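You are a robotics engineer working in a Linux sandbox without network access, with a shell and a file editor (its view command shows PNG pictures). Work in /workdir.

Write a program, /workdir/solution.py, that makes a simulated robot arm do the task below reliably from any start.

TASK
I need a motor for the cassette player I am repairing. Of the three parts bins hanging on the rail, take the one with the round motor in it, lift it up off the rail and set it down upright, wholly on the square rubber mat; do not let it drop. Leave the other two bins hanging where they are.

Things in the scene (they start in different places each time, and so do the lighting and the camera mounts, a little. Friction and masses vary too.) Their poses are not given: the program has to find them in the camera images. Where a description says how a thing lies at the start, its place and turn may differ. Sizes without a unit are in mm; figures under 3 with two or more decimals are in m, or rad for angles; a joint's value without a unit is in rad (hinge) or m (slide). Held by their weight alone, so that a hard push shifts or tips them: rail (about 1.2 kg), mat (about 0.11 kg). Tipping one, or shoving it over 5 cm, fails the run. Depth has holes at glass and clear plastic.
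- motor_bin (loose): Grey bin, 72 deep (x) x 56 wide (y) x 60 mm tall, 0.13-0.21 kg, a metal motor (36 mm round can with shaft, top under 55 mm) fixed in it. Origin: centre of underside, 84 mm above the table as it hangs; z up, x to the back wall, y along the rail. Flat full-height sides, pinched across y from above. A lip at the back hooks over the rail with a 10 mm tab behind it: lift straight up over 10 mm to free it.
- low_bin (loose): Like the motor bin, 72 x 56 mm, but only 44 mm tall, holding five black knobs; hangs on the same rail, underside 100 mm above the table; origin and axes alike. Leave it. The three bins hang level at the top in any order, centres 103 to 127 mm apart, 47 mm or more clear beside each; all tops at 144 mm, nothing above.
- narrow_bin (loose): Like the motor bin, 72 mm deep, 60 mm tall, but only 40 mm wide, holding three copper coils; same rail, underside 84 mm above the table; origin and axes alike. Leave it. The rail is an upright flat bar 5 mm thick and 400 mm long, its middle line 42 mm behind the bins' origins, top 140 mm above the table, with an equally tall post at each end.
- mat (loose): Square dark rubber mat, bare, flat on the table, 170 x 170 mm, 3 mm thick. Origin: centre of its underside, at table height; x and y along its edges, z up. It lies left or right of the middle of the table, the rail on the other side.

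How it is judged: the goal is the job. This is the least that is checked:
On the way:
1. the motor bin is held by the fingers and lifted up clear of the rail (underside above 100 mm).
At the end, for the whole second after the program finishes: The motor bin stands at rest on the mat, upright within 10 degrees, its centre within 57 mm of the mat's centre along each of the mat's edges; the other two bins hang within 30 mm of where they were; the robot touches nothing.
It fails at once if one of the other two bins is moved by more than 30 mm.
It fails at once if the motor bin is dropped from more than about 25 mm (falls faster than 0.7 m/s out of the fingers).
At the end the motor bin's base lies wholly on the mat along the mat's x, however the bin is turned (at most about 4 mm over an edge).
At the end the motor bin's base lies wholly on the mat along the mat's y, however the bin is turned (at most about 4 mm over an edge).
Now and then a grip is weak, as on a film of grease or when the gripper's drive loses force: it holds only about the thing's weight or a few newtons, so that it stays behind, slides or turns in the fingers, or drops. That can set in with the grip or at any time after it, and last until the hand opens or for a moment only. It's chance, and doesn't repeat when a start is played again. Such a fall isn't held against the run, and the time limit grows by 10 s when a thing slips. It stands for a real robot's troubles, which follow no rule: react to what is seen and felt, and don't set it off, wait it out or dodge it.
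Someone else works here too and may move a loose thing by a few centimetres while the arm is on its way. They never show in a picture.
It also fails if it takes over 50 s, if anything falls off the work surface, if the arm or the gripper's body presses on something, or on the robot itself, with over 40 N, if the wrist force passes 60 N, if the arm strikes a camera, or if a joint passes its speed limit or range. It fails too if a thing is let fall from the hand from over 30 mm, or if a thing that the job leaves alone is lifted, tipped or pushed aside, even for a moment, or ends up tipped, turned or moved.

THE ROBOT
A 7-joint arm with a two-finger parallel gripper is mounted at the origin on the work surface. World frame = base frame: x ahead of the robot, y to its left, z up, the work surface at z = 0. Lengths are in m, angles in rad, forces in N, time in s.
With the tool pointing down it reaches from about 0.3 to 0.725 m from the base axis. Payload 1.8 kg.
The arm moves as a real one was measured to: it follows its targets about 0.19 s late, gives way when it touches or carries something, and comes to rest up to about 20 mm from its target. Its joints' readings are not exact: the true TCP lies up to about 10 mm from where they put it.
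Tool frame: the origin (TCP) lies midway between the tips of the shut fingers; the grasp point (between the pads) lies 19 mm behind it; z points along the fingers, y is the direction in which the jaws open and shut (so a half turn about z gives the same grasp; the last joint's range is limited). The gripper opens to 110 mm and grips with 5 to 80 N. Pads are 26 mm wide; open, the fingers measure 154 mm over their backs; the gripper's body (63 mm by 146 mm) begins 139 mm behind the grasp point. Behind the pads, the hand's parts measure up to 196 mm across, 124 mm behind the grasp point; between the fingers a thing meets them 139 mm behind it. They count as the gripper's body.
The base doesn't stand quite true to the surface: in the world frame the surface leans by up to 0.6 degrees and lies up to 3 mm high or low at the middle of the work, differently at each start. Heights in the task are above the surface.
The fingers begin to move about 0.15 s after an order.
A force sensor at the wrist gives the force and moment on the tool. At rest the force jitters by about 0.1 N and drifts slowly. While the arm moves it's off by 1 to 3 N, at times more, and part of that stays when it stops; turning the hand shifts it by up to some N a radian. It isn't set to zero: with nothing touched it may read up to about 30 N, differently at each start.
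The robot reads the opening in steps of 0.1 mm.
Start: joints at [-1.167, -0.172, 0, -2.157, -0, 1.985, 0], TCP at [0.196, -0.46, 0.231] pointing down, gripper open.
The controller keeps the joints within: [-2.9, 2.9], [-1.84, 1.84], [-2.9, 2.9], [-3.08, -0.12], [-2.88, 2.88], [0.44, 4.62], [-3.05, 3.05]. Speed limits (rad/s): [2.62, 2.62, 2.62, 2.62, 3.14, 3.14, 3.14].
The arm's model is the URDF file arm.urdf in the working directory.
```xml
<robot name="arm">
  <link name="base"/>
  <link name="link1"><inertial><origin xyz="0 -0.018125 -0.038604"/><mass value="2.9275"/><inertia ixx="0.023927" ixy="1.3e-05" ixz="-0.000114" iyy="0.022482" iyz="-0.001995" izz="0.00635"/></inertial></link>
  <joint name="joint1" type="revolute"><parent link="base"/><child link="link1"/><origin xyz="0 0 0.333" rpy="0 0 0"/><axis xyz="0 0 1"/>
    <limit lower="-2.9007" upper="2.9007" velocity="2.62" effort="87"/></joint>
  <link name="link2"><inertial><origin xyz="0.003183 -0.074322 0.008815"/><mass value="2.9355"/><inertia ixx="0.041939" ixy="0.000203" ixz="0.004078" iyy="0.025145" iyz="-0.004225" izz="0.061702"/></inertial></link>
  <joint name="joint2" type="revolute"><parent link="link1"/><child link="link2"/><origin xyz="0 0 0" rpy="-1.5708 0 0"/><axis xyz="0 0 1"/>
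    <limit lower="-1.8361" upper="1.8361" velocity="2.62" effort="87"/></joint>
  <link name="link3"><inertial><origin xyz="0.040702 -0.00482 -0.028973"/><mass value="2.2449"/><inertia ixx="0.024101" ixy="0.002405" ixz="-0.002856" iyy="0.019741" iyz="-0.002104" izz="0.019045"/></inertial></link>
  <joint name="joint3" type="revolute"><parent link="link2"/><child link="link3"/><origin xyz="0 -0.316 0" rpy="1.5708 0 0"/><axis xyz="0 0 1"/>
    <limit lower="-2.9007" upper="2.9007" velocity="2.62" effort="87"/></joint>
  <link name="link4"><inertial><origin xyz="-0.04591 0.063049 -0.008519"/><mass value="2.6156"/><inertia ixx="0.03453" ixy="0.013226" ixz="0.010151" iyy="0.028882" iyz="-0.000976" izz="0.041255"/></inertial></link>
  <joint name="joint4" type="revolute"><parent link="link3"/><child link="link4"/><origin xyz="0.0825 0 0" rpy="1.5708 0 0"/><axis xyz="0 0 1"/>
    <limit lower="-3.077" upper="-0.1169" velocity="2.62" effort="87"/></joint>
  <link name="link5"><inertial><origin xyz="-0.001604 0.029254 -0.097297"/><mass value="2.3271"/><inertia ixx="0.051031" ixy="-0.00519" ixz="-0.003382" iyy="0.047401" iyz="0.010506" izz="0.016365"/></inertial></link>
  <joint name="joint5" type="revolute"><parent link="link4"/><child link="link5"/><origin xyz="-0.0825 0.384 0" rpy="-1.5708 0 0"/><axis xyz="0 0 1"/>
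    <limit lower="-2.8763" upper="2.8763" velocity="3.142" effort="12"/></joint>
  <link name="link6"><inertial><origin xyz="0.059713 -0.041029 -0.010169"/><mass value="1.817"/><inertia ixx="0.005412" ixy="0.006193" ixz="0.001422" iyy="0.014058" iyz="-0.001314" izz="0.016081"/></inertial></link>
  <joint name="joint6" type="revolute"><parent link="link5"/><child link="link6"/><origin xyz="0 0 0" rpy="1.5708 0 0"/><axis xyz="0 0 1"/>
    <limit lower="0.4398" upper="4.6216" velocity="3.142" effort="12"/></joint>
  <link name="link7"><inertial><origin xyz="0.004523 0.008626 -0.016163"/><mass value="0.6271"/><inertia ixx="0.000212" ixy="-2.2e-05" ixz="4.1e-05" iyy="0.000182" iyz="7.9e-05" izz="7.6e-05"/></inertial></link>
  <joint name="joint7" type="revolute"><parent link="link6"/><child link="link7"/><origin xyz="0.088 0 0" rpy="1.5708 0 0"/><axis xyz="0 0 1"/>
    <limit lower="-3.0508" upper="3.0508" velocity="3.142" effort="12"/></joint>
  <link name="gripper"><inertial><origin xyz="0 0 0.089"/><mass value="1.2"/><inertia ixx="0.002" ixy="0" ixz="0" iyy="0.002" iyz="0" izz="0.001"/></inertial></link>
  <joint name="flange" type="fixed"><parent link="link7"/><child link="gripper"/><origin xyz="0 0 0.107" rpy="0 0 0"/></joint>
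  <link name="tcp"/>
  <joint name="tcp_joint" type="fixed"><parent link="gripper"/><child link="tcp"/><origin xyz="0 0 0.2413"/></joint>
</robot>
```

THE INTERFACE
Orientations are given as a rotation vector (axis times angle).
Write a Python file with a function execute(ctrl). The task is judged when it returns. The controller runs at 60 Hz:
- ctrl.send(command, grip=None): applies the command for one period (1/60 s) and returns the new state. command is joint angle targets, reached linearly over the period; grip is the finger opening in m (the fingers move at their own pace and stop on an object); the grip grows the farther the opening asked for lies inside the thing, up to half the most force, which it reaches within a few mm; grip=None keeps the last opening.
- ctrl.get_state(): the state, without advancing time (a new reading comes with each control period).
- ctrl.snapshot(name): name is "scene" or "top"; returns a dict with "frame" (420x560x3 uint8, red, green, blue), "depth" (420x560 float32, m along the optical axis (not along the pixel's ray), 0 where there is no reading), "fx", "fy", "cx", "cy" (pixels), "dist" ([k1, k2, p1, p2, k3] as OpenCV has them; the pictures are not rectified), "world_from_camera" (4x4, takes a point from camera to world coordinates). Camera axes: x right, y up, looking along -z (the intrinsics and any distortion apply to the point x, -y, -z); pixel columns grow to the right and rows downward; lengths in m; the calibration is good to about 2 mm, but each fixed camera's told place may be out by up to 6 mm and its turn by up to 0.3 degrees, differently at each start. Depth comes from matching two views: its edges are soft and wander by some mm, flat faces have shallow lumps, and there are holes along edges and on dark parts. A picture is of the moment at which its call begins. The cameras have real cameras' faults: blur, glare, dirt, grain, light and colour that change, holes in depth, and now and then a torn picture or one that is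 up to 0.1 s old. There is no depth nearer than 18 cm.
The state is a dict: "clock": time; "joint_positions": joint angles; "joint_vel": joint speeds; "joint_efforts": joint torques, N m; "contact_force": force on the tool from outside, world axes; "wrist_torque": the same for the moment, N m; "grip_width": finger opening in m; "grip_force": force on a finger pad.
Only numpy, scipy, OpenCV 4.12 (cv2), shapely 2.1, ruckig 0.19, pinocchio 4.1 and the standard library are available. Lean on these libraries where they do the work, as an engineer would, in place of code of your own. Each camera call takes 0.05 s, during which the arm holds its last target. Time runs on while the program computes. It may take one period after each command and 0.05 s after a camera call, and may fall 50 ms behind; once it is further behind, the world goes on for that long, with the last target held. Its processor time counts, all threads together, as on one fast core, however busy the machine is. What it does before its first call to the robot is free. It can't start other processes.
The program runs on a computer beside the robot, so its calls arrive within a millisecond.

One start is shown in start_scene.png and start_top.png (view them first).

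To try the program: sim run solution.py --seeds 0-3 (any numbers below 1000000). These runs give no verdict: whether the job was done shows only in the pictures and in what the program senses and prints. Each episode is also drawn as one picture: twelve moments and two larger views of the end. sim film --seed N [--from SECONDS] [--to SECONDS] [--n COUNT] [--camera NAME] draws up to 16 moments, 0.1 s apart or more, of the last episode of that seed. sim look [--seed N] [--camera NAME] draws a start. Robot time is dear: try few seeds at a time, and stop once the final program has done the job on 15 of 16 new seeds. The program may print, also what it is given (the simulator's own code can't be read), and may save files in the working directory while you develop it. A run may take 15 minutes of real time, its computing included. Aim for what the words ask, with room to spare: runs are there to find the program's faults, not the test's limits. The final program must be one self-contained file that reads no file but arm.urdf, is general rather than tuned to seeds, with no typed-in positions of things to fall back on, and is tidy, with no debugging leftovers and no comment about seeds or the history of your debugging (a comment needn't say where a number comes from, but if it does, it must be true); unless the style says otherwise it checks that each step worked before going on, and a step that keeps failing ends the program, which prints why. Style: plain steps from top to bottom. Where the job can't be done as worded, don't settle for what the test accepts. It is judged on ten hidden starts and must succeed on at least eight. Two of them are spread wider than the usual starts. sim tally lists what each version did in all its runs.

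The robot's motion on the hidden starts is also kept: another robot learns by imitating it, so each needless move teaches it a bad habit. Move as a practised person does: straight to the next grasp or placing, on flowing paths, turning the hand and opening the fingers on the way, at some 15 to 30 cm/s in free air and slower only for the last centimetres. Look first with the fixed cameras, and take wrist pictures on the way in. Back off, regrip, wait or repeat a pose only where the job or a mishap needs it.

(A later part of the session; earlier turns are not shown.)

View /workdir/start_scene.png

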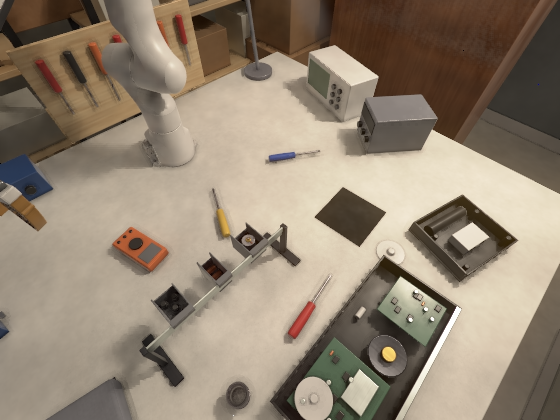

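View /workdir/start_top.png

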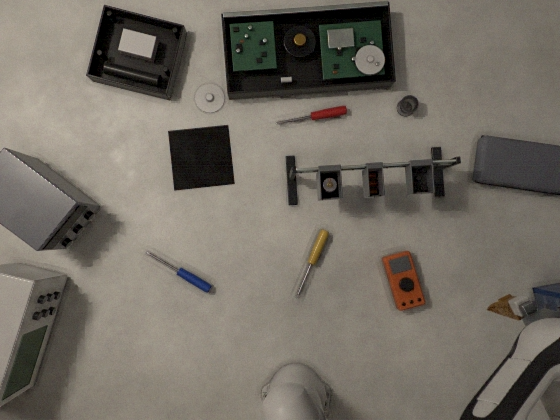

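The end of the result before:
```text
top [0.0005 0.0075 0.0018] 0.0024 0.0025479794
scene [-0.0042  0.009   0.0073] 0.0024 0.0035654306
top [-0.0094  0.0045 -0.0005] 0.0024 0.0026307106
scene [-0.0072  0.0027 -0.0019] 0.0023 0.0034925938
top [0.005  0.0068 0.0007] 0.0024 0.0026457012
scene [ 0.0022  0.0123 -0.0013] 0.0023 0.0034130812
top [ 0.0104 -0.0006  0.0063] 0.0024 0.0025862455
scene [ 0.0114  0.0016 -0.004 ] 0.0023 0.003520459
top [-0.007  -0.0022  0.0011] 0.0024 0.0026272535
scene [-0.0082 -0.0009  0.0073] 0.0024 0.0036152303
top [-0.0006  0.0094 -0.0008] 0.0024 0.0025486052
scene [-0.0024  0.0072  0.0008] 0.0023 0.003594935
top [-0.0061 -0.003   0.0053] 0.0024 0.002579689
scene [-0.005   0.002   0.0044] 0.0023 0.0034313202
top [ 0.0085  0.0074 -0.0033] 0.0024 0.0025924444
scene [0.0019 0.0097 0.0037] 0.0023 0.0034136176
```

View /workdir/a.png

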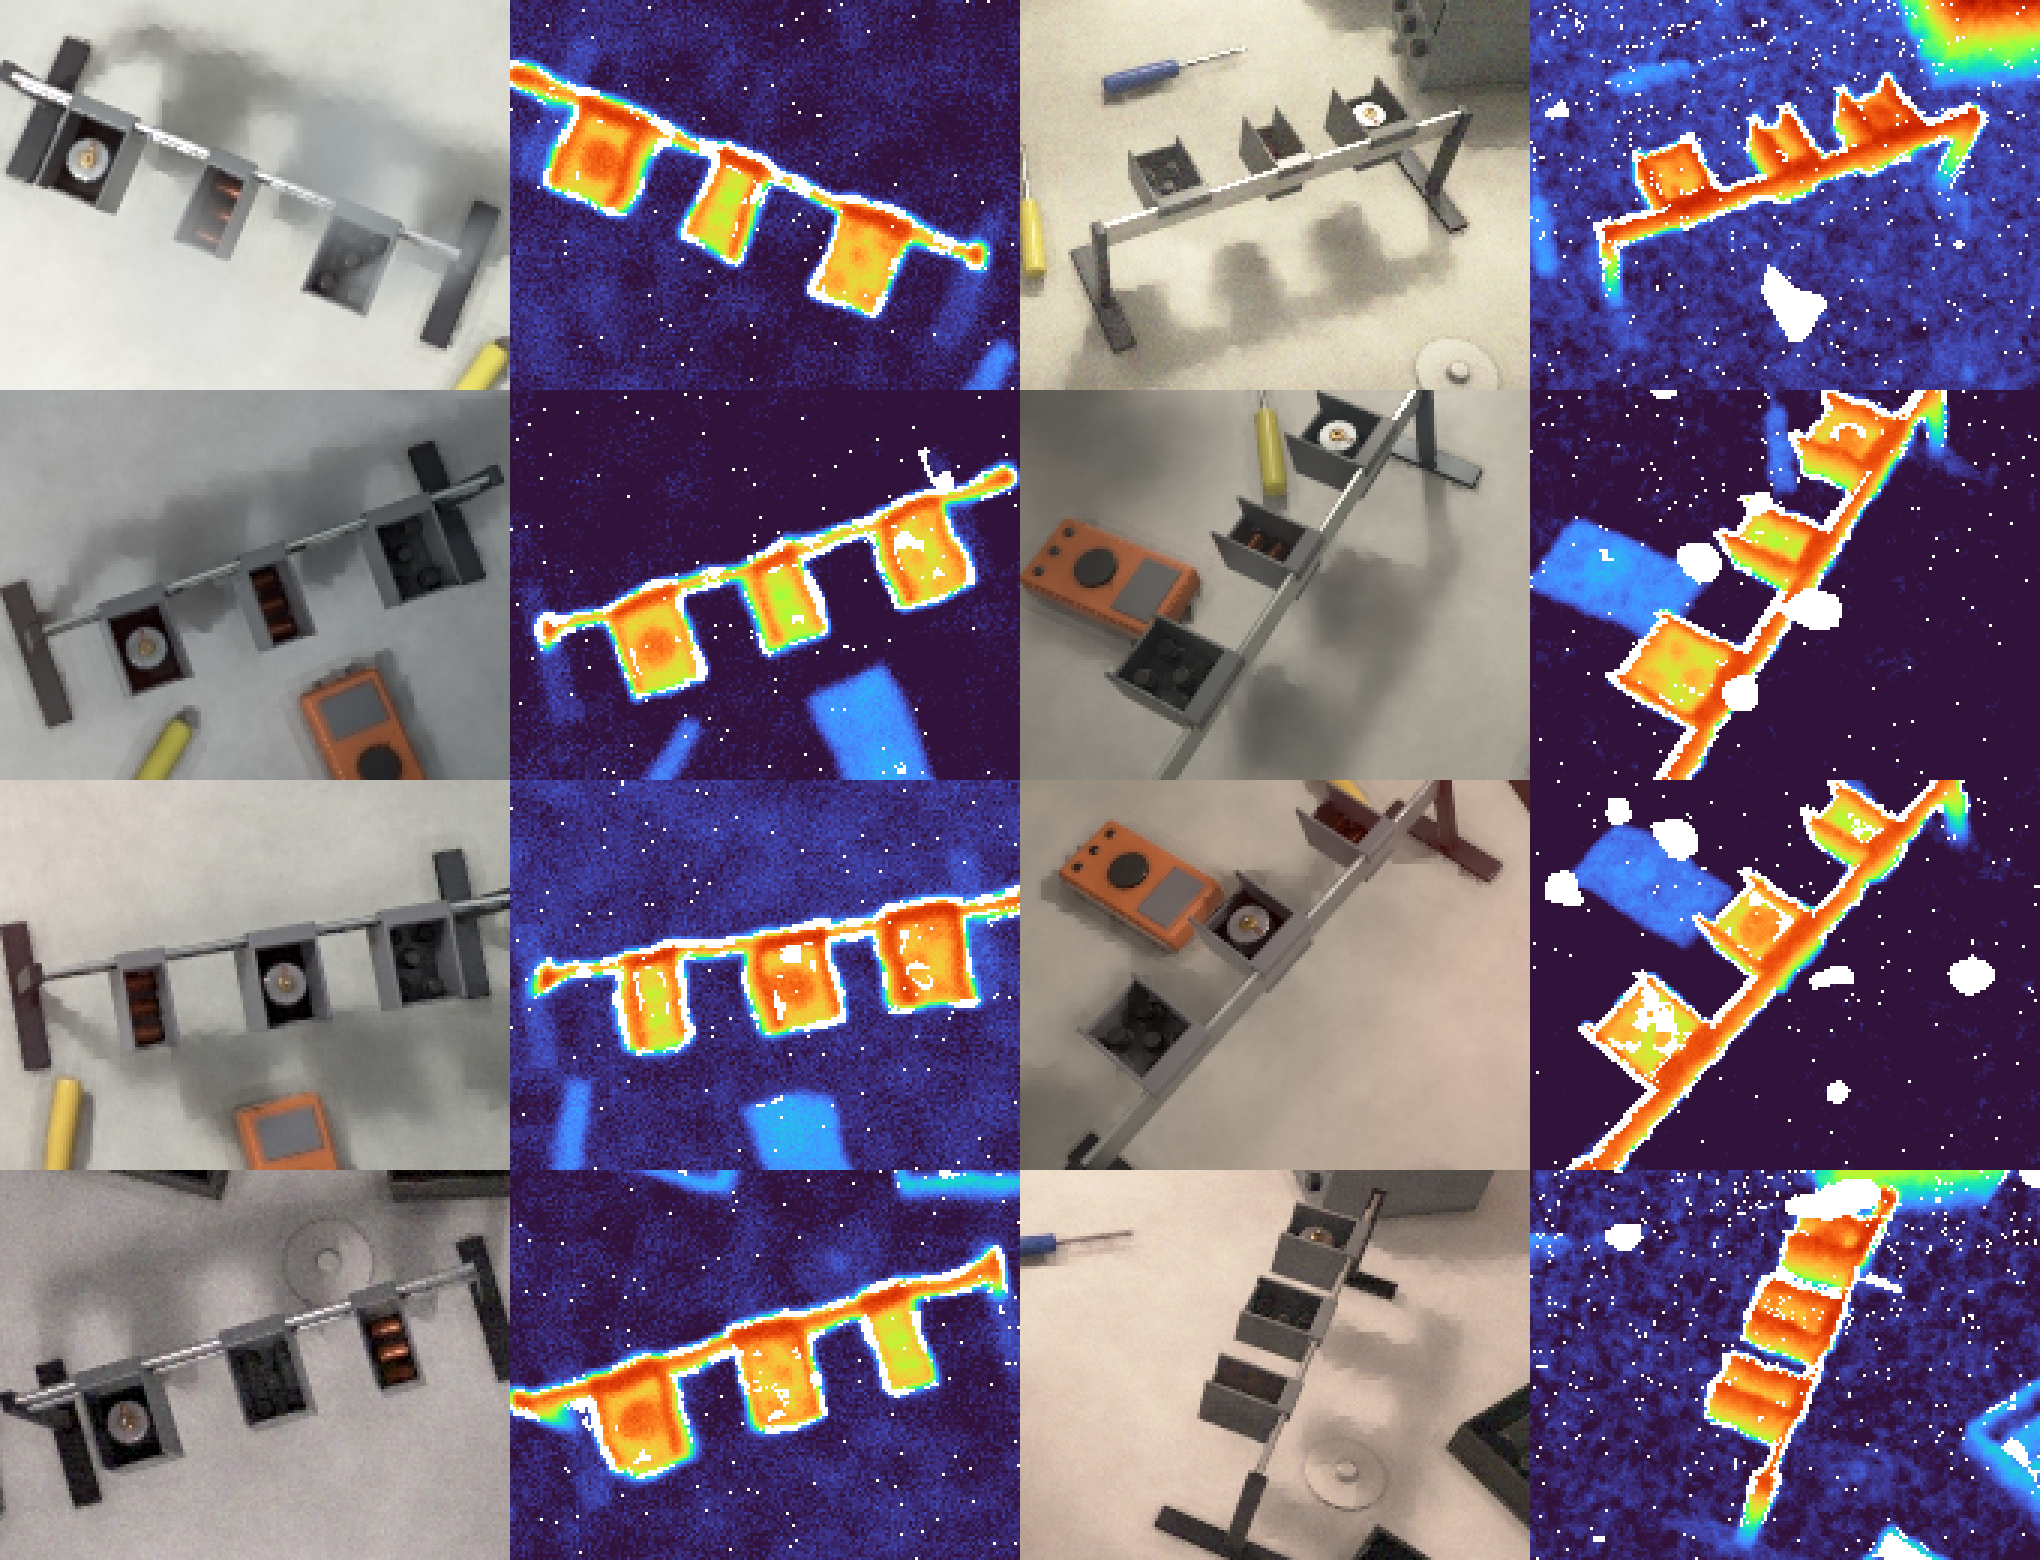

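```bash
cd /workdir; cat > per.py <<'E'
import numpy as np, cv2
from functools import lru_cache
@lru_cache(None)
def pixel_rays(fx,fy,cx,cy,dist,shape):
    K=np.array([[fx,0,cx],[0,fy,cy],[0,0,1]])
    uv=np.dstack(np.meshgrid(np.arange(shape[1]),np.arange(shape[0]))).astype(np.float32)
    n=cv2.undistortPoints(uv.reshape(-1,1,2),K,np.array(dist)).reshape(*shape,2)
    return np.dstack([n[...,0],-n[...,1],-np.ones(shape,np.float32)])
def cloud(s):
    T=s['world_from_camera'].astype(np.float32)
    r=pixel_rays(s['fx'],s['fy'],s['cx'],s['cy'],tuple(s['dist']),s['depth'].shape)
    return cv2.transform(r*s['depth'][...,None],T[:3])
def level(s):
    P=cloud(s);Q=P[::4,::4].reshape(-1,3);Q=Q[(abs(Q[:,2])<.025)&(Q[:,0]>.2)&(Q[:,0]<.8)&(abs(Q[:,1])<.55)]
    for t in(.01,.006,.005):
        A=np.c_[Q[:,:2],np.ones(len(Q))];p=np.linalg.lstsq(A,Q[:,2],rcond=None)[0];Q=Q[abs(Q[:,2]-A@p)<t]
    return p
def pts(s,p):
    P=cloud(s)[s['depth']>0];P[:,2]-=P[:,:2]@p[:2]+p[2];return P
def rot(a): return np.array([[np.cos(a),-np.sin(a)],[np.sin(a),np.cos(a)]])
def find_rail(P):
    xy=P[(P[:,2]>.1)&(P[:,2]<.155)&(P[:,0]>.15)&(np.hypot(P[:,0],P[:,1])<.95),:2]
    c=.005;best=(-9,)
    for a in np.radians(np.arange(-90,91,3)):
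        ij=np.round(xy@rot(a)/c).astype(int);lo=ij.min(0)-20;ij-=lo
        g=np.zeros(ij.max(0)+20,np.float32);g[ij[:,0],ij[:,1]]=1
        L=cv2.blur(g,(81,1));bar=cv2.blur(cv2.dilate(g,np.ones((3,1))),(81,1));band=cv2.blur(L,(1,9))
        sc=bar-2*np.roll(band,-8,0)-2*abs(np.roll(band,8,0)-.42)+.3*L
        k=np.unravel_index(sc.argmax(),sc.shape)
        if sc[k]>best[0]:best=(sc[k],a,rot(a)@((k+lo)*c))
    return best
if __name__=='__main__':
    import pickle,time
    rows=[]
    for i in range(8):
        d=pickle.load(open(f'data/s{i}.pkl','rb'))
        Ps=[pts(d[c][0],level(d[c][0])) for c in('top','scene')]
        t=time.time();sc,a,o=find_rail(np.vstack(Ps));print(i,sc,np.degrees(a),o,time.time()-t)
        r=[]
        for P in Ps:
            L=(P[:,:2]-o)@rot(a);im=np.zeros((240,920,3),np.uint8)
            m=(P[:,2]>.06)&(abs(L[:,1])<.23)&(abs(L[:,0]+.035)<.06)
            col=cv2.applyColorMap(np.clip((P[m,2]-.06)/.1*255,0,255).astype(np.uint8),cv2.COLORMAP_TURBO)[:,0]
            for l,cc in zip(L[m],col):cv2.circle(im,(int(460-l[1]*2000),int(50-l[0]*2000)),1,cc.tolist(),-1)
            r.append(im)
        rows.append(np.hstack(r))
    cv2.imwrite('a.png',np.vstack(rows))
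E
python3 per.py; sim look --seed 0 --camera xx
```

View /workdir/a.png

```text
0 1.1633196 -24.000000000000004 [0.54538303 0.21692707] 0.05732107162475586
1 1.1907544 18.0 [ 0.54885214 -0.1844216 ] 0.061838388442993164
2 1.2838957 -24.000000000000004 [0.44889591 0.172315  ] 0.05949282646179199
3 1.2382168 9.0 [ 0.54287562 -0.26331742] 0.06075119972229004
4 1.2593415 -12.000000000000002 [0.60597793 0.15745078] 0.054764509201049805
5 1.2538545 6.000000000000001 [ 0.55191461 -0.2285613 ] 0.05809497833251953
6 1.2209327 18.0 [0.65504399 0.26540981] 0.05657649040222168
7 1.2867763 -39.0 [ 0.45391249 -0.22602754] 0.057599544525146484
refused: cameras: scene, top
```

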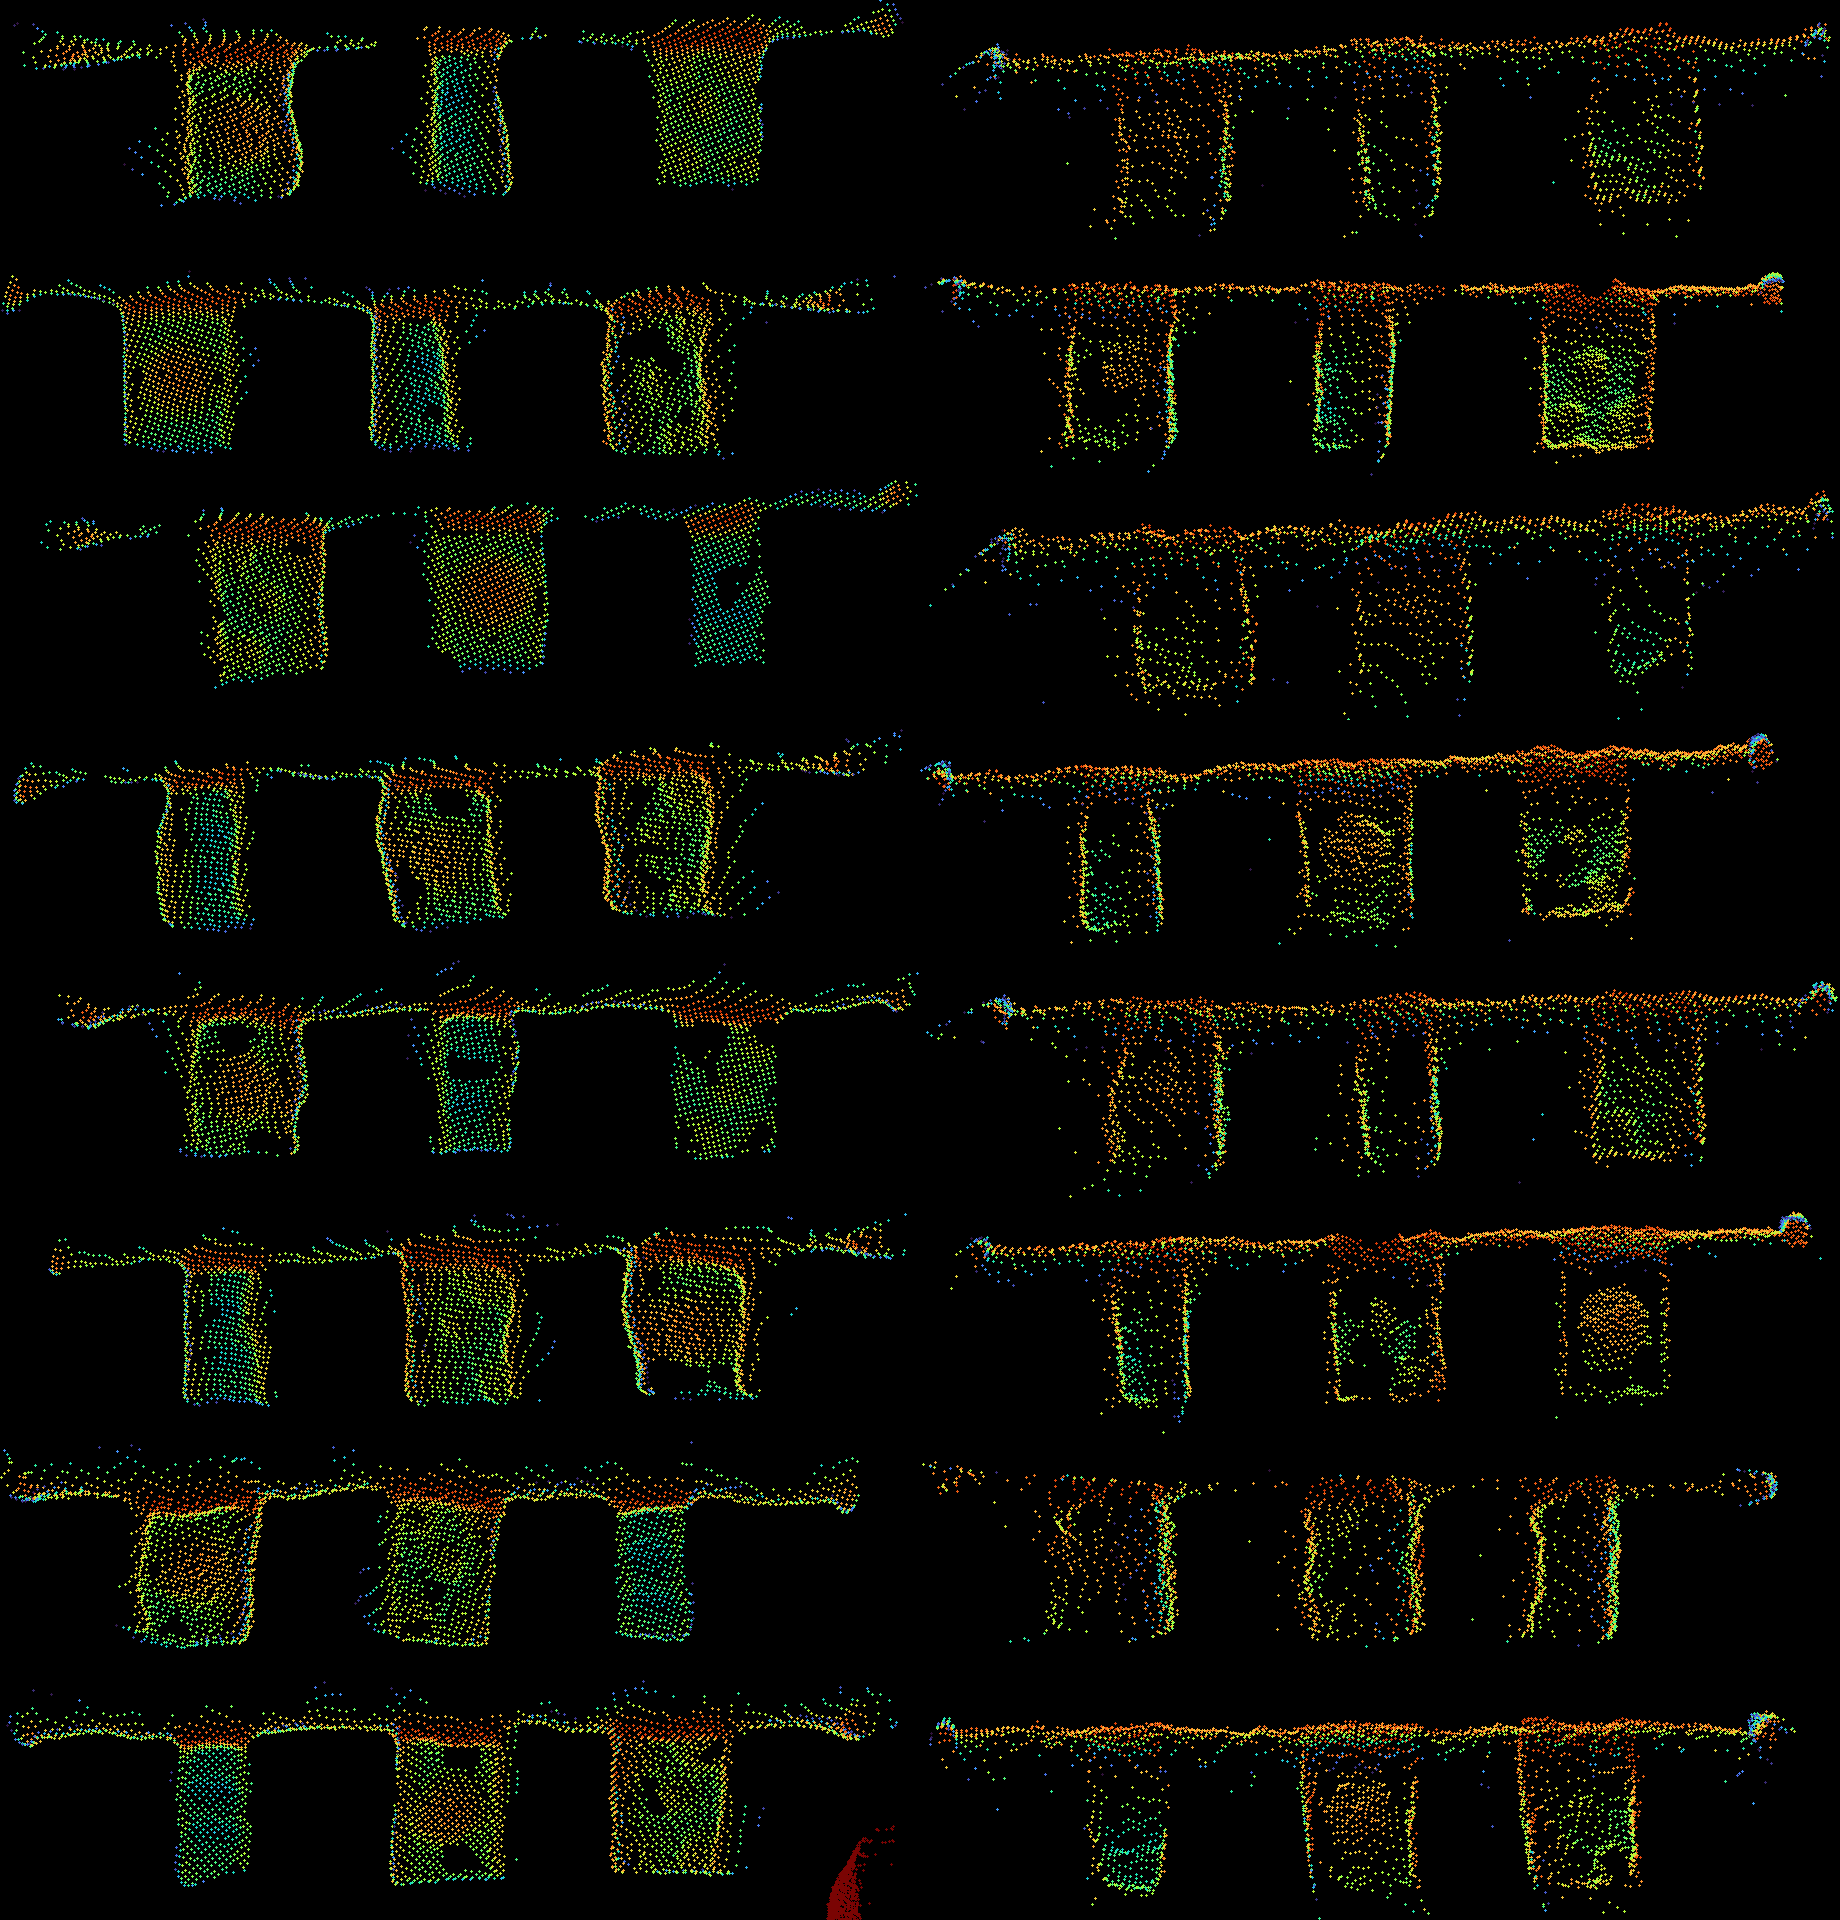

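```bash
cd /workdir; cat > hover.py <<'E'
import pickle, pinocchio as pin
exec(open('per.py').read().split("if __name__")[0])
M=pin.buildModelFromUrdf('arm.urdf');Dt=M.createData();F=M.getFrameId('tcp')
def fk(q):
    pin.framesForwardKinematics(M,Dt,q);return Dt.oMf[F].copy()
def ik(p,q):
    c,s=np.cos(p[3]),np.sin(p[3]);R=np.array([[c,s,0],[s,-c,0],[0,0,-1]])
    for _ in range(3):
        T=fk(q);e=np.r_[p[:3]-T.translation,pin.log3(R@T.rotation.T)]
        J=pin.computeFrameJacobian(M,Dt,q,F,pin.LOCAL_WORLD_ALIGNED).copy();J[:,2]=0
        q=q+J.T@np.linalg.solve(J@J.T+1e-5*np.eye(6),e)
    return q
def execute(ctrl):
    S={c:ctrl.snapshot(c) for c in('top','scene')}
    sc,a,o=find_rail(np.vstack([pts(s,level(s)) for s in S.values()]))
    q=ctrl.get_state()['joint_positions'];T=fk(q);p=np.r_[T.translation,np.arctan2(T.rotation[1,0],T.rotation[0,0])]
    log=[];snaps=[]
    def go(g,T,hold):
        nonlocal q,p
        n=int(T*60)
        for k in range(n+hold):
            u=min(1,(k+1)/n);r=p+(g-p)*u**3*(10-15*u+6*u*u);q=ik(r,q);log.append((r,q,ctrl.send(q,.084)))
        p=g
        snaps.append((ctrl.get_state(),ctrl.snapshot('scene'),ctrl.snapshot('top')))
    g=np.r_[o+rot(a)@[-.042,.11],.2,a]
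    go(g,np.linalg.norm(g[:3]-p[:3])/.2,60)
    go(g+[0,0,-.025,0],.6,40);go(p+[0,.006,0,0],.4,40);go(p+[0,-.012,0,0],.4,40);go(p+[0,0,.04,0],.6,40)
    pickle.dump((S,log,snaps),open('data/h%d.pkl'%round(np.degrees(a)),'wb'))
E
sim run hover.py --seeds 6-7; ls data pics
cat > an.py <<'E'
from hover import *
np.set_printoptions(precision=1,suppress=True,linewidth=170)
ims=[]
for n in('18','-39'):
    S,log,snaps=pickle.load(open(f'data/h{n}.pkl','rb'))
    for k in range(0,len(log),14):
        r,q,s=log[k];rd,qd,_=log[max(0,k-11)]
        print(k,r[:3]*1e3,(fk(s['joint_positions']).translation-rd[:3])*1e3,(s['joint_positions']-qd)*1e3,s['contact_force'],round(s['grip_width'],4))
    ims.append(np.hstack([snaps[1][1]['frame'],snaps[1][2]['frame']]))
cv2.imwrite('a.png',cv2.resize(np.vstack(ims)[:,:,::-1],None,fx=1.7,fy=1.7,interpolation=cv2.INTER_CUBIC))
E
python3 an.py
```

View /workdir/a.png

```text
seed 6: ran (12.15 s, 0.08 s of it while the program computed)
  peaks (forces smoothed over 0.04 s; joint_speed as a share of its limit): {'wrist_N': 1.02, 'joint_speed': 0.37}
seed 7: ran (9.88 s, 0.08 s of it while the program computed)
  peaks (forces smoothed over 0.04 s; joint_speed as a share of its limit): {'wrist_N': 1.15, 'joint_speed': 0.32}
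seed 6 drawn, picture: /workdir/pics/film_10_6.png
seed 7 drawn, picture: /workdir/pics/film_10_7.png
2 run
data:
h-39.pkl
h18.pkl
s0.pkl
s1.pkl
s2.pkl
s3.pkl
s4.pkl
s5.pkl
s6.pkl
s7.pkl

pics:
film_10_6.png
film_10_7.png
0 [ 196.3 -459.4  228.9] [ 0.  0. -0.] [ 0.   4.1 -0.   5.4 -0.  -5.4 -0. ] [-2.5  6.4  0.7] 0.1106
14 [ 196.9 -458.1  228.9] [-0.3  0.6 -0.8] [-0.1  4.3 -0.   3.9  0.  -5.4  0. ] [-2.4  6.7  0.9] 0.0902
28 [ 200.3 -450.8  228.6] [-1.2 -0.3 -1.9] [-2.4  9.  -0.   6.6  0.  -5.9  0.3] [-2.5  6.   0.9] 0.084
42 [ 208.4 -433.8  228. ] [-0.  -3.6 -4.7] [-3.1 28.  -0.  20.8  0.  -7.9  1.5] [-2.3  6.   0.6] 0.084
56 [ 222.  -404.8  227. ] [ 1.7 -6.  -6.7] [ -2.4  45.3  -0.   34.3   0.  -11.    2.6] [-1.5  6.6  1.4] 0.084
70 [ 241.6 -363.3  225.5] [ 3.  -7.  -5.5] [ -1.8  50.9  -0.   40.6  -0.  -13.2   0.1] [-2.   5.1  0.1] 0.084
84 [ 266.8 -309.8  223.6] [ 4.1 -7.5 -4.5] [ -2.2  53.5  -0.   42.1  -0.  -11.3 -12.4] [-4.8  4.5  2.3] 0.084
98 [ 297.  -245.8  221.4] [ 5.6 -7.7 -4.1] [ -2.8  54.1   0.1  39.1  -0.   -4.1 -18.1] [-3.4  5.4  0.5] 0.084
112 [ 330.9 -173.7  218.8] [ 7.  -6.5 -3.8] [ -3.5  49.3   1.5  31.6   0.    4.5 -17.4] [-3.9  5.5  0.1] 0.084
126 [367.4 -96.4 216.1] [ 5.3 -3.8 -3.3] [ -5.2  36.4   3.   21.3  -0.    4.3 -17.1] [-3.1  8.   1.5] 0.084
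140 [404.7 -17.2 213.3] [-2.9 -0.9 -1.8] [ -6.5   1.6   3.6  -1.7   0.   -4.8 -17.1] [-1.4  5.9  2.9] 0.084
154 [441.4  60.6 210.5] [-11.4  -1.5  -1.9] [ -6.5 -39.5   3.7 -38.7   0.    2.6 -16.6] [-3.2  6.9 -0.5] 0.084
168 [475.8 133.6 207.9] [-13.6  -4.1  -0.8] [ -7.1 -50.5   3.7 -51.4   0.    7.9 -16.7] [-4.2  5.9 -0.3] 0.084
182 [506.6 198.9 205.6] [-13.9  -5.8  -1.1] [ -6.4 -48.4   3.7 -56.3   0.   12.3 -12.6] [-3.   8.   2.1] 0.084
196 [532.6 254.1 203.7] [-11.   -4.3  -2.6] [ -3.2 -44.4   3.7 -63.1   0.   30.6   8.8] [-3.4  6.7  2.2] 0.084
210 [553.  297.3 202.1] [-7.6 -1.5 -4.7] [ -0.4 -40.4   3.7 -70.7  -0.   51.7  27.2] [-4.8  6.3  0.5] 0.084
224 [567.4 328.1 201. ] [-6.9 -1.5 -5.6] [ -0.5 -37.3   3.7 -71.4   0.   52.8  28.5] [-2.4  7.2 -0.6] 0.084
238 [576.2 346.7 200.4] [-5.6 -1.3 -6. ] [ -1.1 -33.    3.7 -67.5   0.   50.5  27.3] [-3.4  6.9  0.3] 0.084
252 [580.2 355.2 200.1] [-4.  -0.7 -6.5] [ -1.5 -26.4   3.7 -59.4  -0.   47.   25.8] [-3.2  7.3  0.4] 0.084
266 [581.1 357.  200. ] [-2.1 -0.  -6.6] [ -2.1 -19.3   3.7 -49.1   0.   42.8  24.1] [-4.1  6.1  1. ] 0.084
280 [581.1 357.  200. ] [-1.   0.3 -6.3] [ -2.5 -14.8   3.7 -41.3   0.   39.1  22.7] [-3.8  6.1  0.7] 0.084
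294 [581.1 357.  200. ] [-0.8  0.4 -5.8] [ -2.5 -14.3   3.7 -39.6  -0.   37.8  22.3] [-3.9  5.9  0.7] 0.084
308 [581.1 357.  200. ] [-0.8  0.4 -5.8] [ -2.5 -14.4   3.7 -39.5   0.   37.6  22.3] [-4.2  6.   0.7] 0.084
322 [581.1 357.  200. ] [-0.8  0.4 -5.8] [ -2.5 -14.3   3.7 -39.5  -0.   37.6  22.3] [-4.1  5.9  0.8] 0.084
336 [581.1 357.  198.7] [-0.8  0.4 -5.8] [ -2.5 -14.3   3.7 -39.5   0.   37.6  22.3] [-4.1  6.   0.7] 0.084
350 [581.1 357.  183.7] [-1.2  0.2 -4.6] [ -2.5 -12.5   3.6 -32.8   0.   29.6  22.3] [-3.9  6.1  1.7] 0.084
364 [581.1 357.  175. ] [-3.3 -1.1 -0.6] [-2.5 -1.7  3.7 -2.3  0.  -7.8 22.3] [-4.1  6.1  0.8] 0.084
378 [581.1 357.  175. ] [-3.2 -1.1 -4.1] [ -2.5   9.    3.7   6.8   0.  -13.4  22.3] [-3.8  5.8  0.2] 0.084
392 [581.1 357.  175. ] [-3.  -0.9 -4.1] [ -2.5   9.2   3.7   6.8   0.  -12.6  22.3] [-3.6  6.1  0.7] 0.084
406 [581.1 357.1 175. ] [-3.  -0.9 -4.1] [ -2.5   9.2   3.7   6.8   0.  -12.5  22.3] [-3.7  6.   0.8] 0.084
420 [581.1 361.4 175. ] [-3.1 -1.  -4.2] [ -2.6   8.9   3.7   6.2   0.  -12.3  22. ] [-3.5  6.1  1.1] 0.084
434 [581.1 363.  175. ] [-4.8 -3.4 -4.2] [-4.2 -0.7  3.6 -8.4  0.  -7.2 15.6] [-3.5  6.   0.5] 0.084
448 [581.1 363.  175. ] [-5.7 -2.6 -4.2] [ -2.5  -1.8   3.7 -10.2   0.   -6.5  14.8] [-3.6  6.   1.1] 0.084
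462 [581.1 363.  175. ] [-5.7 -2.6 -4.1] [ -2.5  -1.8   3.7 -10.2   0.   -6.5  14.8] [-3.8  6.   0.9] 0.084
476 [581.1 361.2 175. ] [-5.7 -2.6 -4.1] [ -2.5  -1.8   3.7 -10.2   0.   -6.5  14.8] [-3.7  6.2  0.9] 0.084
490 [581.1 351.2 175. ] [-5.   0.5 -4.1] [  2.6   5.9   1.8   1.6   0.  -10.7  20. ] [-3.8  6.3  1. ] 0.084
504 [581.1 351.  175. ] [-2.   3.5 -4.1] [ 10.3  20.1  -4.4  23.4   0.  -18.1  25.5] [-3.9  5.7  0.9] 0.084
518 [581.1 351.  175. ] [-1.6  2.9 -4.1] [  9.7  20.1  -4.8  23.4   0.  -18.1  24.9] [-3.8  6.1  0.8] 0.084
532 [581.1 351.  175. ] [-1.6  2.8 -4.1] [  9.6  20.1  -4.8  23.4   0.  -18.1  24.9] [-3.7  6.1  0.8] 0.084
546 [581.1 351.  185.1] [-1.6  2.9 -4.2] [  9.7  20.1  -4.8  23.3   0.  -18.   24.9] [-3.6  5.9  0.8] 0.084
560 [581.1 351.  210.9] [  0.7   4.3 -13.3] [ 9.7 21.7 -4.8 -0.2  0.  17.7 24.9] [-4.4  6.5  0.2] 0.084
574 [581.1 351.  215. ] [  3.1   5.8 -12.1] [  9.7  11.8  -4.8 -15.6   0.   37.7  24.9] [-3.2  6.2  2.3] 0.084
588 [581.1 351.  215. ] [ 2.9  5.6 -7.3] [  9.7   5.9  -4.8 -12.7   0.   31.4  24.9] [-4.2  5.9  0.5] 0.084
602 [581.1 351.  215. ] [ 2.6  5.5 -7.4] [  9.7   5.9  -4.8 -12.7   0.   30.3  24.9] [-4.   5.9  0.8] 0.084
0 [ 196.3 -459.4  228.9] [ 0. -0.  0.] [ 0.   4.1  0.   5.4  0.  -5.4 -0. ] [ 1.3 -4.6  0.6] 0.1106
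14 [ 199.7 -455.4  228.6] [-0.3  0.6 -0.8] [-0.2  4.4 -0.   3.9  0.  -5.4 -0.1] [ 1.3 -4.9  0.2] 0.0902
28 [ 217.  -435.   226.9] [-1.5 -1.5 -2.8] [-4.  15.5 -0.  11.8  0.  -7.6 -6.4] [ 0.  -4.9 -0. ] 0.084
42 [ 252.1 -393.9  223.4] [-0.4 -5.5 -6.2] [ -6.1  42.3   0.   33.4   0.  -14.8 -21.7] [ 0.2 -5.3 -0.5] 0.084
56 [ 301.7 -335.8  218.5] [ 1.9 -5.7 -5.5] [ -3.6  51.7   0.   44.    0.  -22.1 -21.2] [ 1.8 -4.7  0.2] 0.084
70 [ 358.1 -269.6  212.9] [ 3.2 -3.5 -3.7] [ -1.8  45.    1.6  39.6  -0.  -21.7 -17.8] [ 0.1 -6.4 -0.5] 0.084
84 [ 411.7 -206.8  207.5] [ 1.5 -0.5 -2.9] [ -2.2  28.3   3.6  24.2   0.  -16.8 -16. ] [ 0.7 -6.8  0.1] 0.084
98 [ 453.7 -157.5  203.3] [-5.4  3.4 -1.7] [ -2.3  -9.3   4.6 -11.7   0.   -6.4 -15. ] [ 0.4 -5.9  1.5] 0.084
112 [ 478.6 -128.2  200.9] [-10.9   4.2  -3.6] [ -2.8 -25.6   4.6 -34.5   0.    2.  -15.6] [ 2.5 -3.5 -0.3] 0.084
126 [ 487.  -118.4  200. ] [-10.4   2.8  -4.7] [ -4.1 -18.9   4.6 -30.8  -0.    2.6 -17.6] [ 1.6 -3.5 -0. ] 0.084
140 [ 487.4 -118.   200. ] [-8.5  1.4 -5.5] [ -5.7 -10.3   4.6 -23.3   0.    2.2 -20. ] [ 1.3 -3.9  0.7] 0.084
154 [ 487.4 -118.   200. ] [-7.7  1.1 -5.1] [ -5.9  -9.1   4.6 -21.1   0.    2.2 -20.1] [ 1.3 -4.   0.5] 0.084
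168 [ 487.4 -118.   200. ] [-7.6  1.1 -5. ] [ -5.9  -9.1   4.6 -21.    0.    2.2 -20.1] [ 1.1 -4.1  0.6] 0.084
182 [ 487.4 -118.   200. ] [-7.6  1.1 -5. ] [ -5.9  -9.1   4.6 -21.    0.    2.2 -20.1] [ 1.1 -4.1  0.5] 0.084
196 [ 487.4 -118.   199.9] [-7.7  1.1 -5. ] [ -5.9  -9.1   4.5 -21.    0.    2.2 -20.1] [ 1.1 -3.9  0.6] 0.084
210 [ 487.4 -118.   188.8] [-7.7  1.1 -4.5] [ -5.9  -9.1   4.6 -19.5   0.    0.1 -20.1] [ 0.9 -4.   0.7] 0.084
224 [ 487.4 -118.   175.5] [-4.4  0.3  1.6] [ -5.9  -4.8   4.6   1.2   0.  -16.  -20.1] [ 2.4 -3.7  0.5] 0.084
238 [ 487.4 -118.   175. ] [-3.6  0.1 -1.8] [ -5.9   7.    4.6   6.9   0.  -16.5 -20.1] [ 1.3 -4.3 -0.4] 0.084
252 [ 487.4 -118.   175. ] [-3.3  0.  -3. ] [ -5.9   9.6   4.6   6.7   0.  -14.1 -20.1] [ 1.1 -4.2  0.5] 0.084
266 [ 487.4 -118.   175. ] [-3.2  0.  -2.9] [ -5.9   9.6   4.6   6.7   0.  -13.8 -20.1] [ 1.1 -4.1  0.8] 0.084
280 [ 487.4 -115.5  175. ] [-3.2  0.  -2.9] [ -5.9   9.6   4.6   6.7   0.  -13.8 -20.1] [ 1.1 -4.3  0.6] 0.084
294 [ 487.4 -112.   175. ] [-2.7 -2.  -2.9] [ -9.5  12.3   4.6   9.7  -0.  -14.2 -24. ] [ 0.7 -4.9  0.3] 0.084
308 [ 487.4 -112.   175. ] [-2.1 -1.1 -2.9] [ -7.4  13.7   4.6  11.2  -0.  -14.3 -22.7] [ 1.  -4.   0.7] 0.084
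322 [ 487.4 -112.   175. ] [-2.  -1.  -2.9] [ -7.3  13.7   4.6  11.2   0.  -14.3 -22.6] [ 1.1 -4.3  0.5] 0.084
336 [ 487.4 -112.2  175. ] [-2.  -1.  -2.9] [ -7.3  13.7   4.6  11.3   0.  -14.3 -22.7] [ 1.  -4.2  0.5] 0.084
350 [ 487.4 -122.2  175. ] [-2.1 -0.1 -2.9] [ -4.9  12.8   3.8  10.3   0.  -14.2 -20.2] [ 1.  -3.8  0.6] 0.084
364 [ 487.4 -124.   175. ] [-3.   5.3 -2.9] [ 13.4   5.7  -4.9   2.3   0.  -12.5  -0.2] [ 1.  -4.2  0.8] 0.084
378 [ 487.4 -124.   175. ] [-3.3  4.2 -2.8] [ 13.    5.4  -6.8   1.9   0.  -12.2   0.6] [ 1.3 -4.2  0.7] 0.084
392 [ 487.4 -124.   175. ] [-3.3  4.2 -2.8] [ 13.    5.4  -6.8   1.9   0.  -12.2   0.6] [ 1.2 -4.   0.8] 0.084
406 [ 487.4 -124.   179.1] [-3.3  4.2 -2.9] [ 13.    5.4  -6.8   1.9   0.  -12.3   0.6] [ 1.4 -4.   0.8] 0.084
420 [ 487.4 -124.   204.9] [-1.1  3.7 -9. ] [13.  13.4 -6.8 -6.6  0.   9.3  0.6] [ 1.3 -3.2  0. ] 0.084
434 [ 487.4 -124.   215. ] [  5.    2.2 -14.6] [ 13.   21.3  -6.8 -16.2  -0.   41.6   0.6] [ 1.8 -4.1 -0.2] 0.084
448 [ 487.4 -124.   215. ] [ 5.8  2.  -7.7] [ 13.    9.7  -6.8 -12.5   0.   34.2   0.6] [ 0.9 -4.2  0.9] 0.084
462 [ 487.4 -124.   215. ] [ 5.2  2.1 -7.8] [ 13.    9.6  -6.8 -12.5  -0.   32.4   0.6] [ 1.1 -4.5  0.2] 0.084
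```

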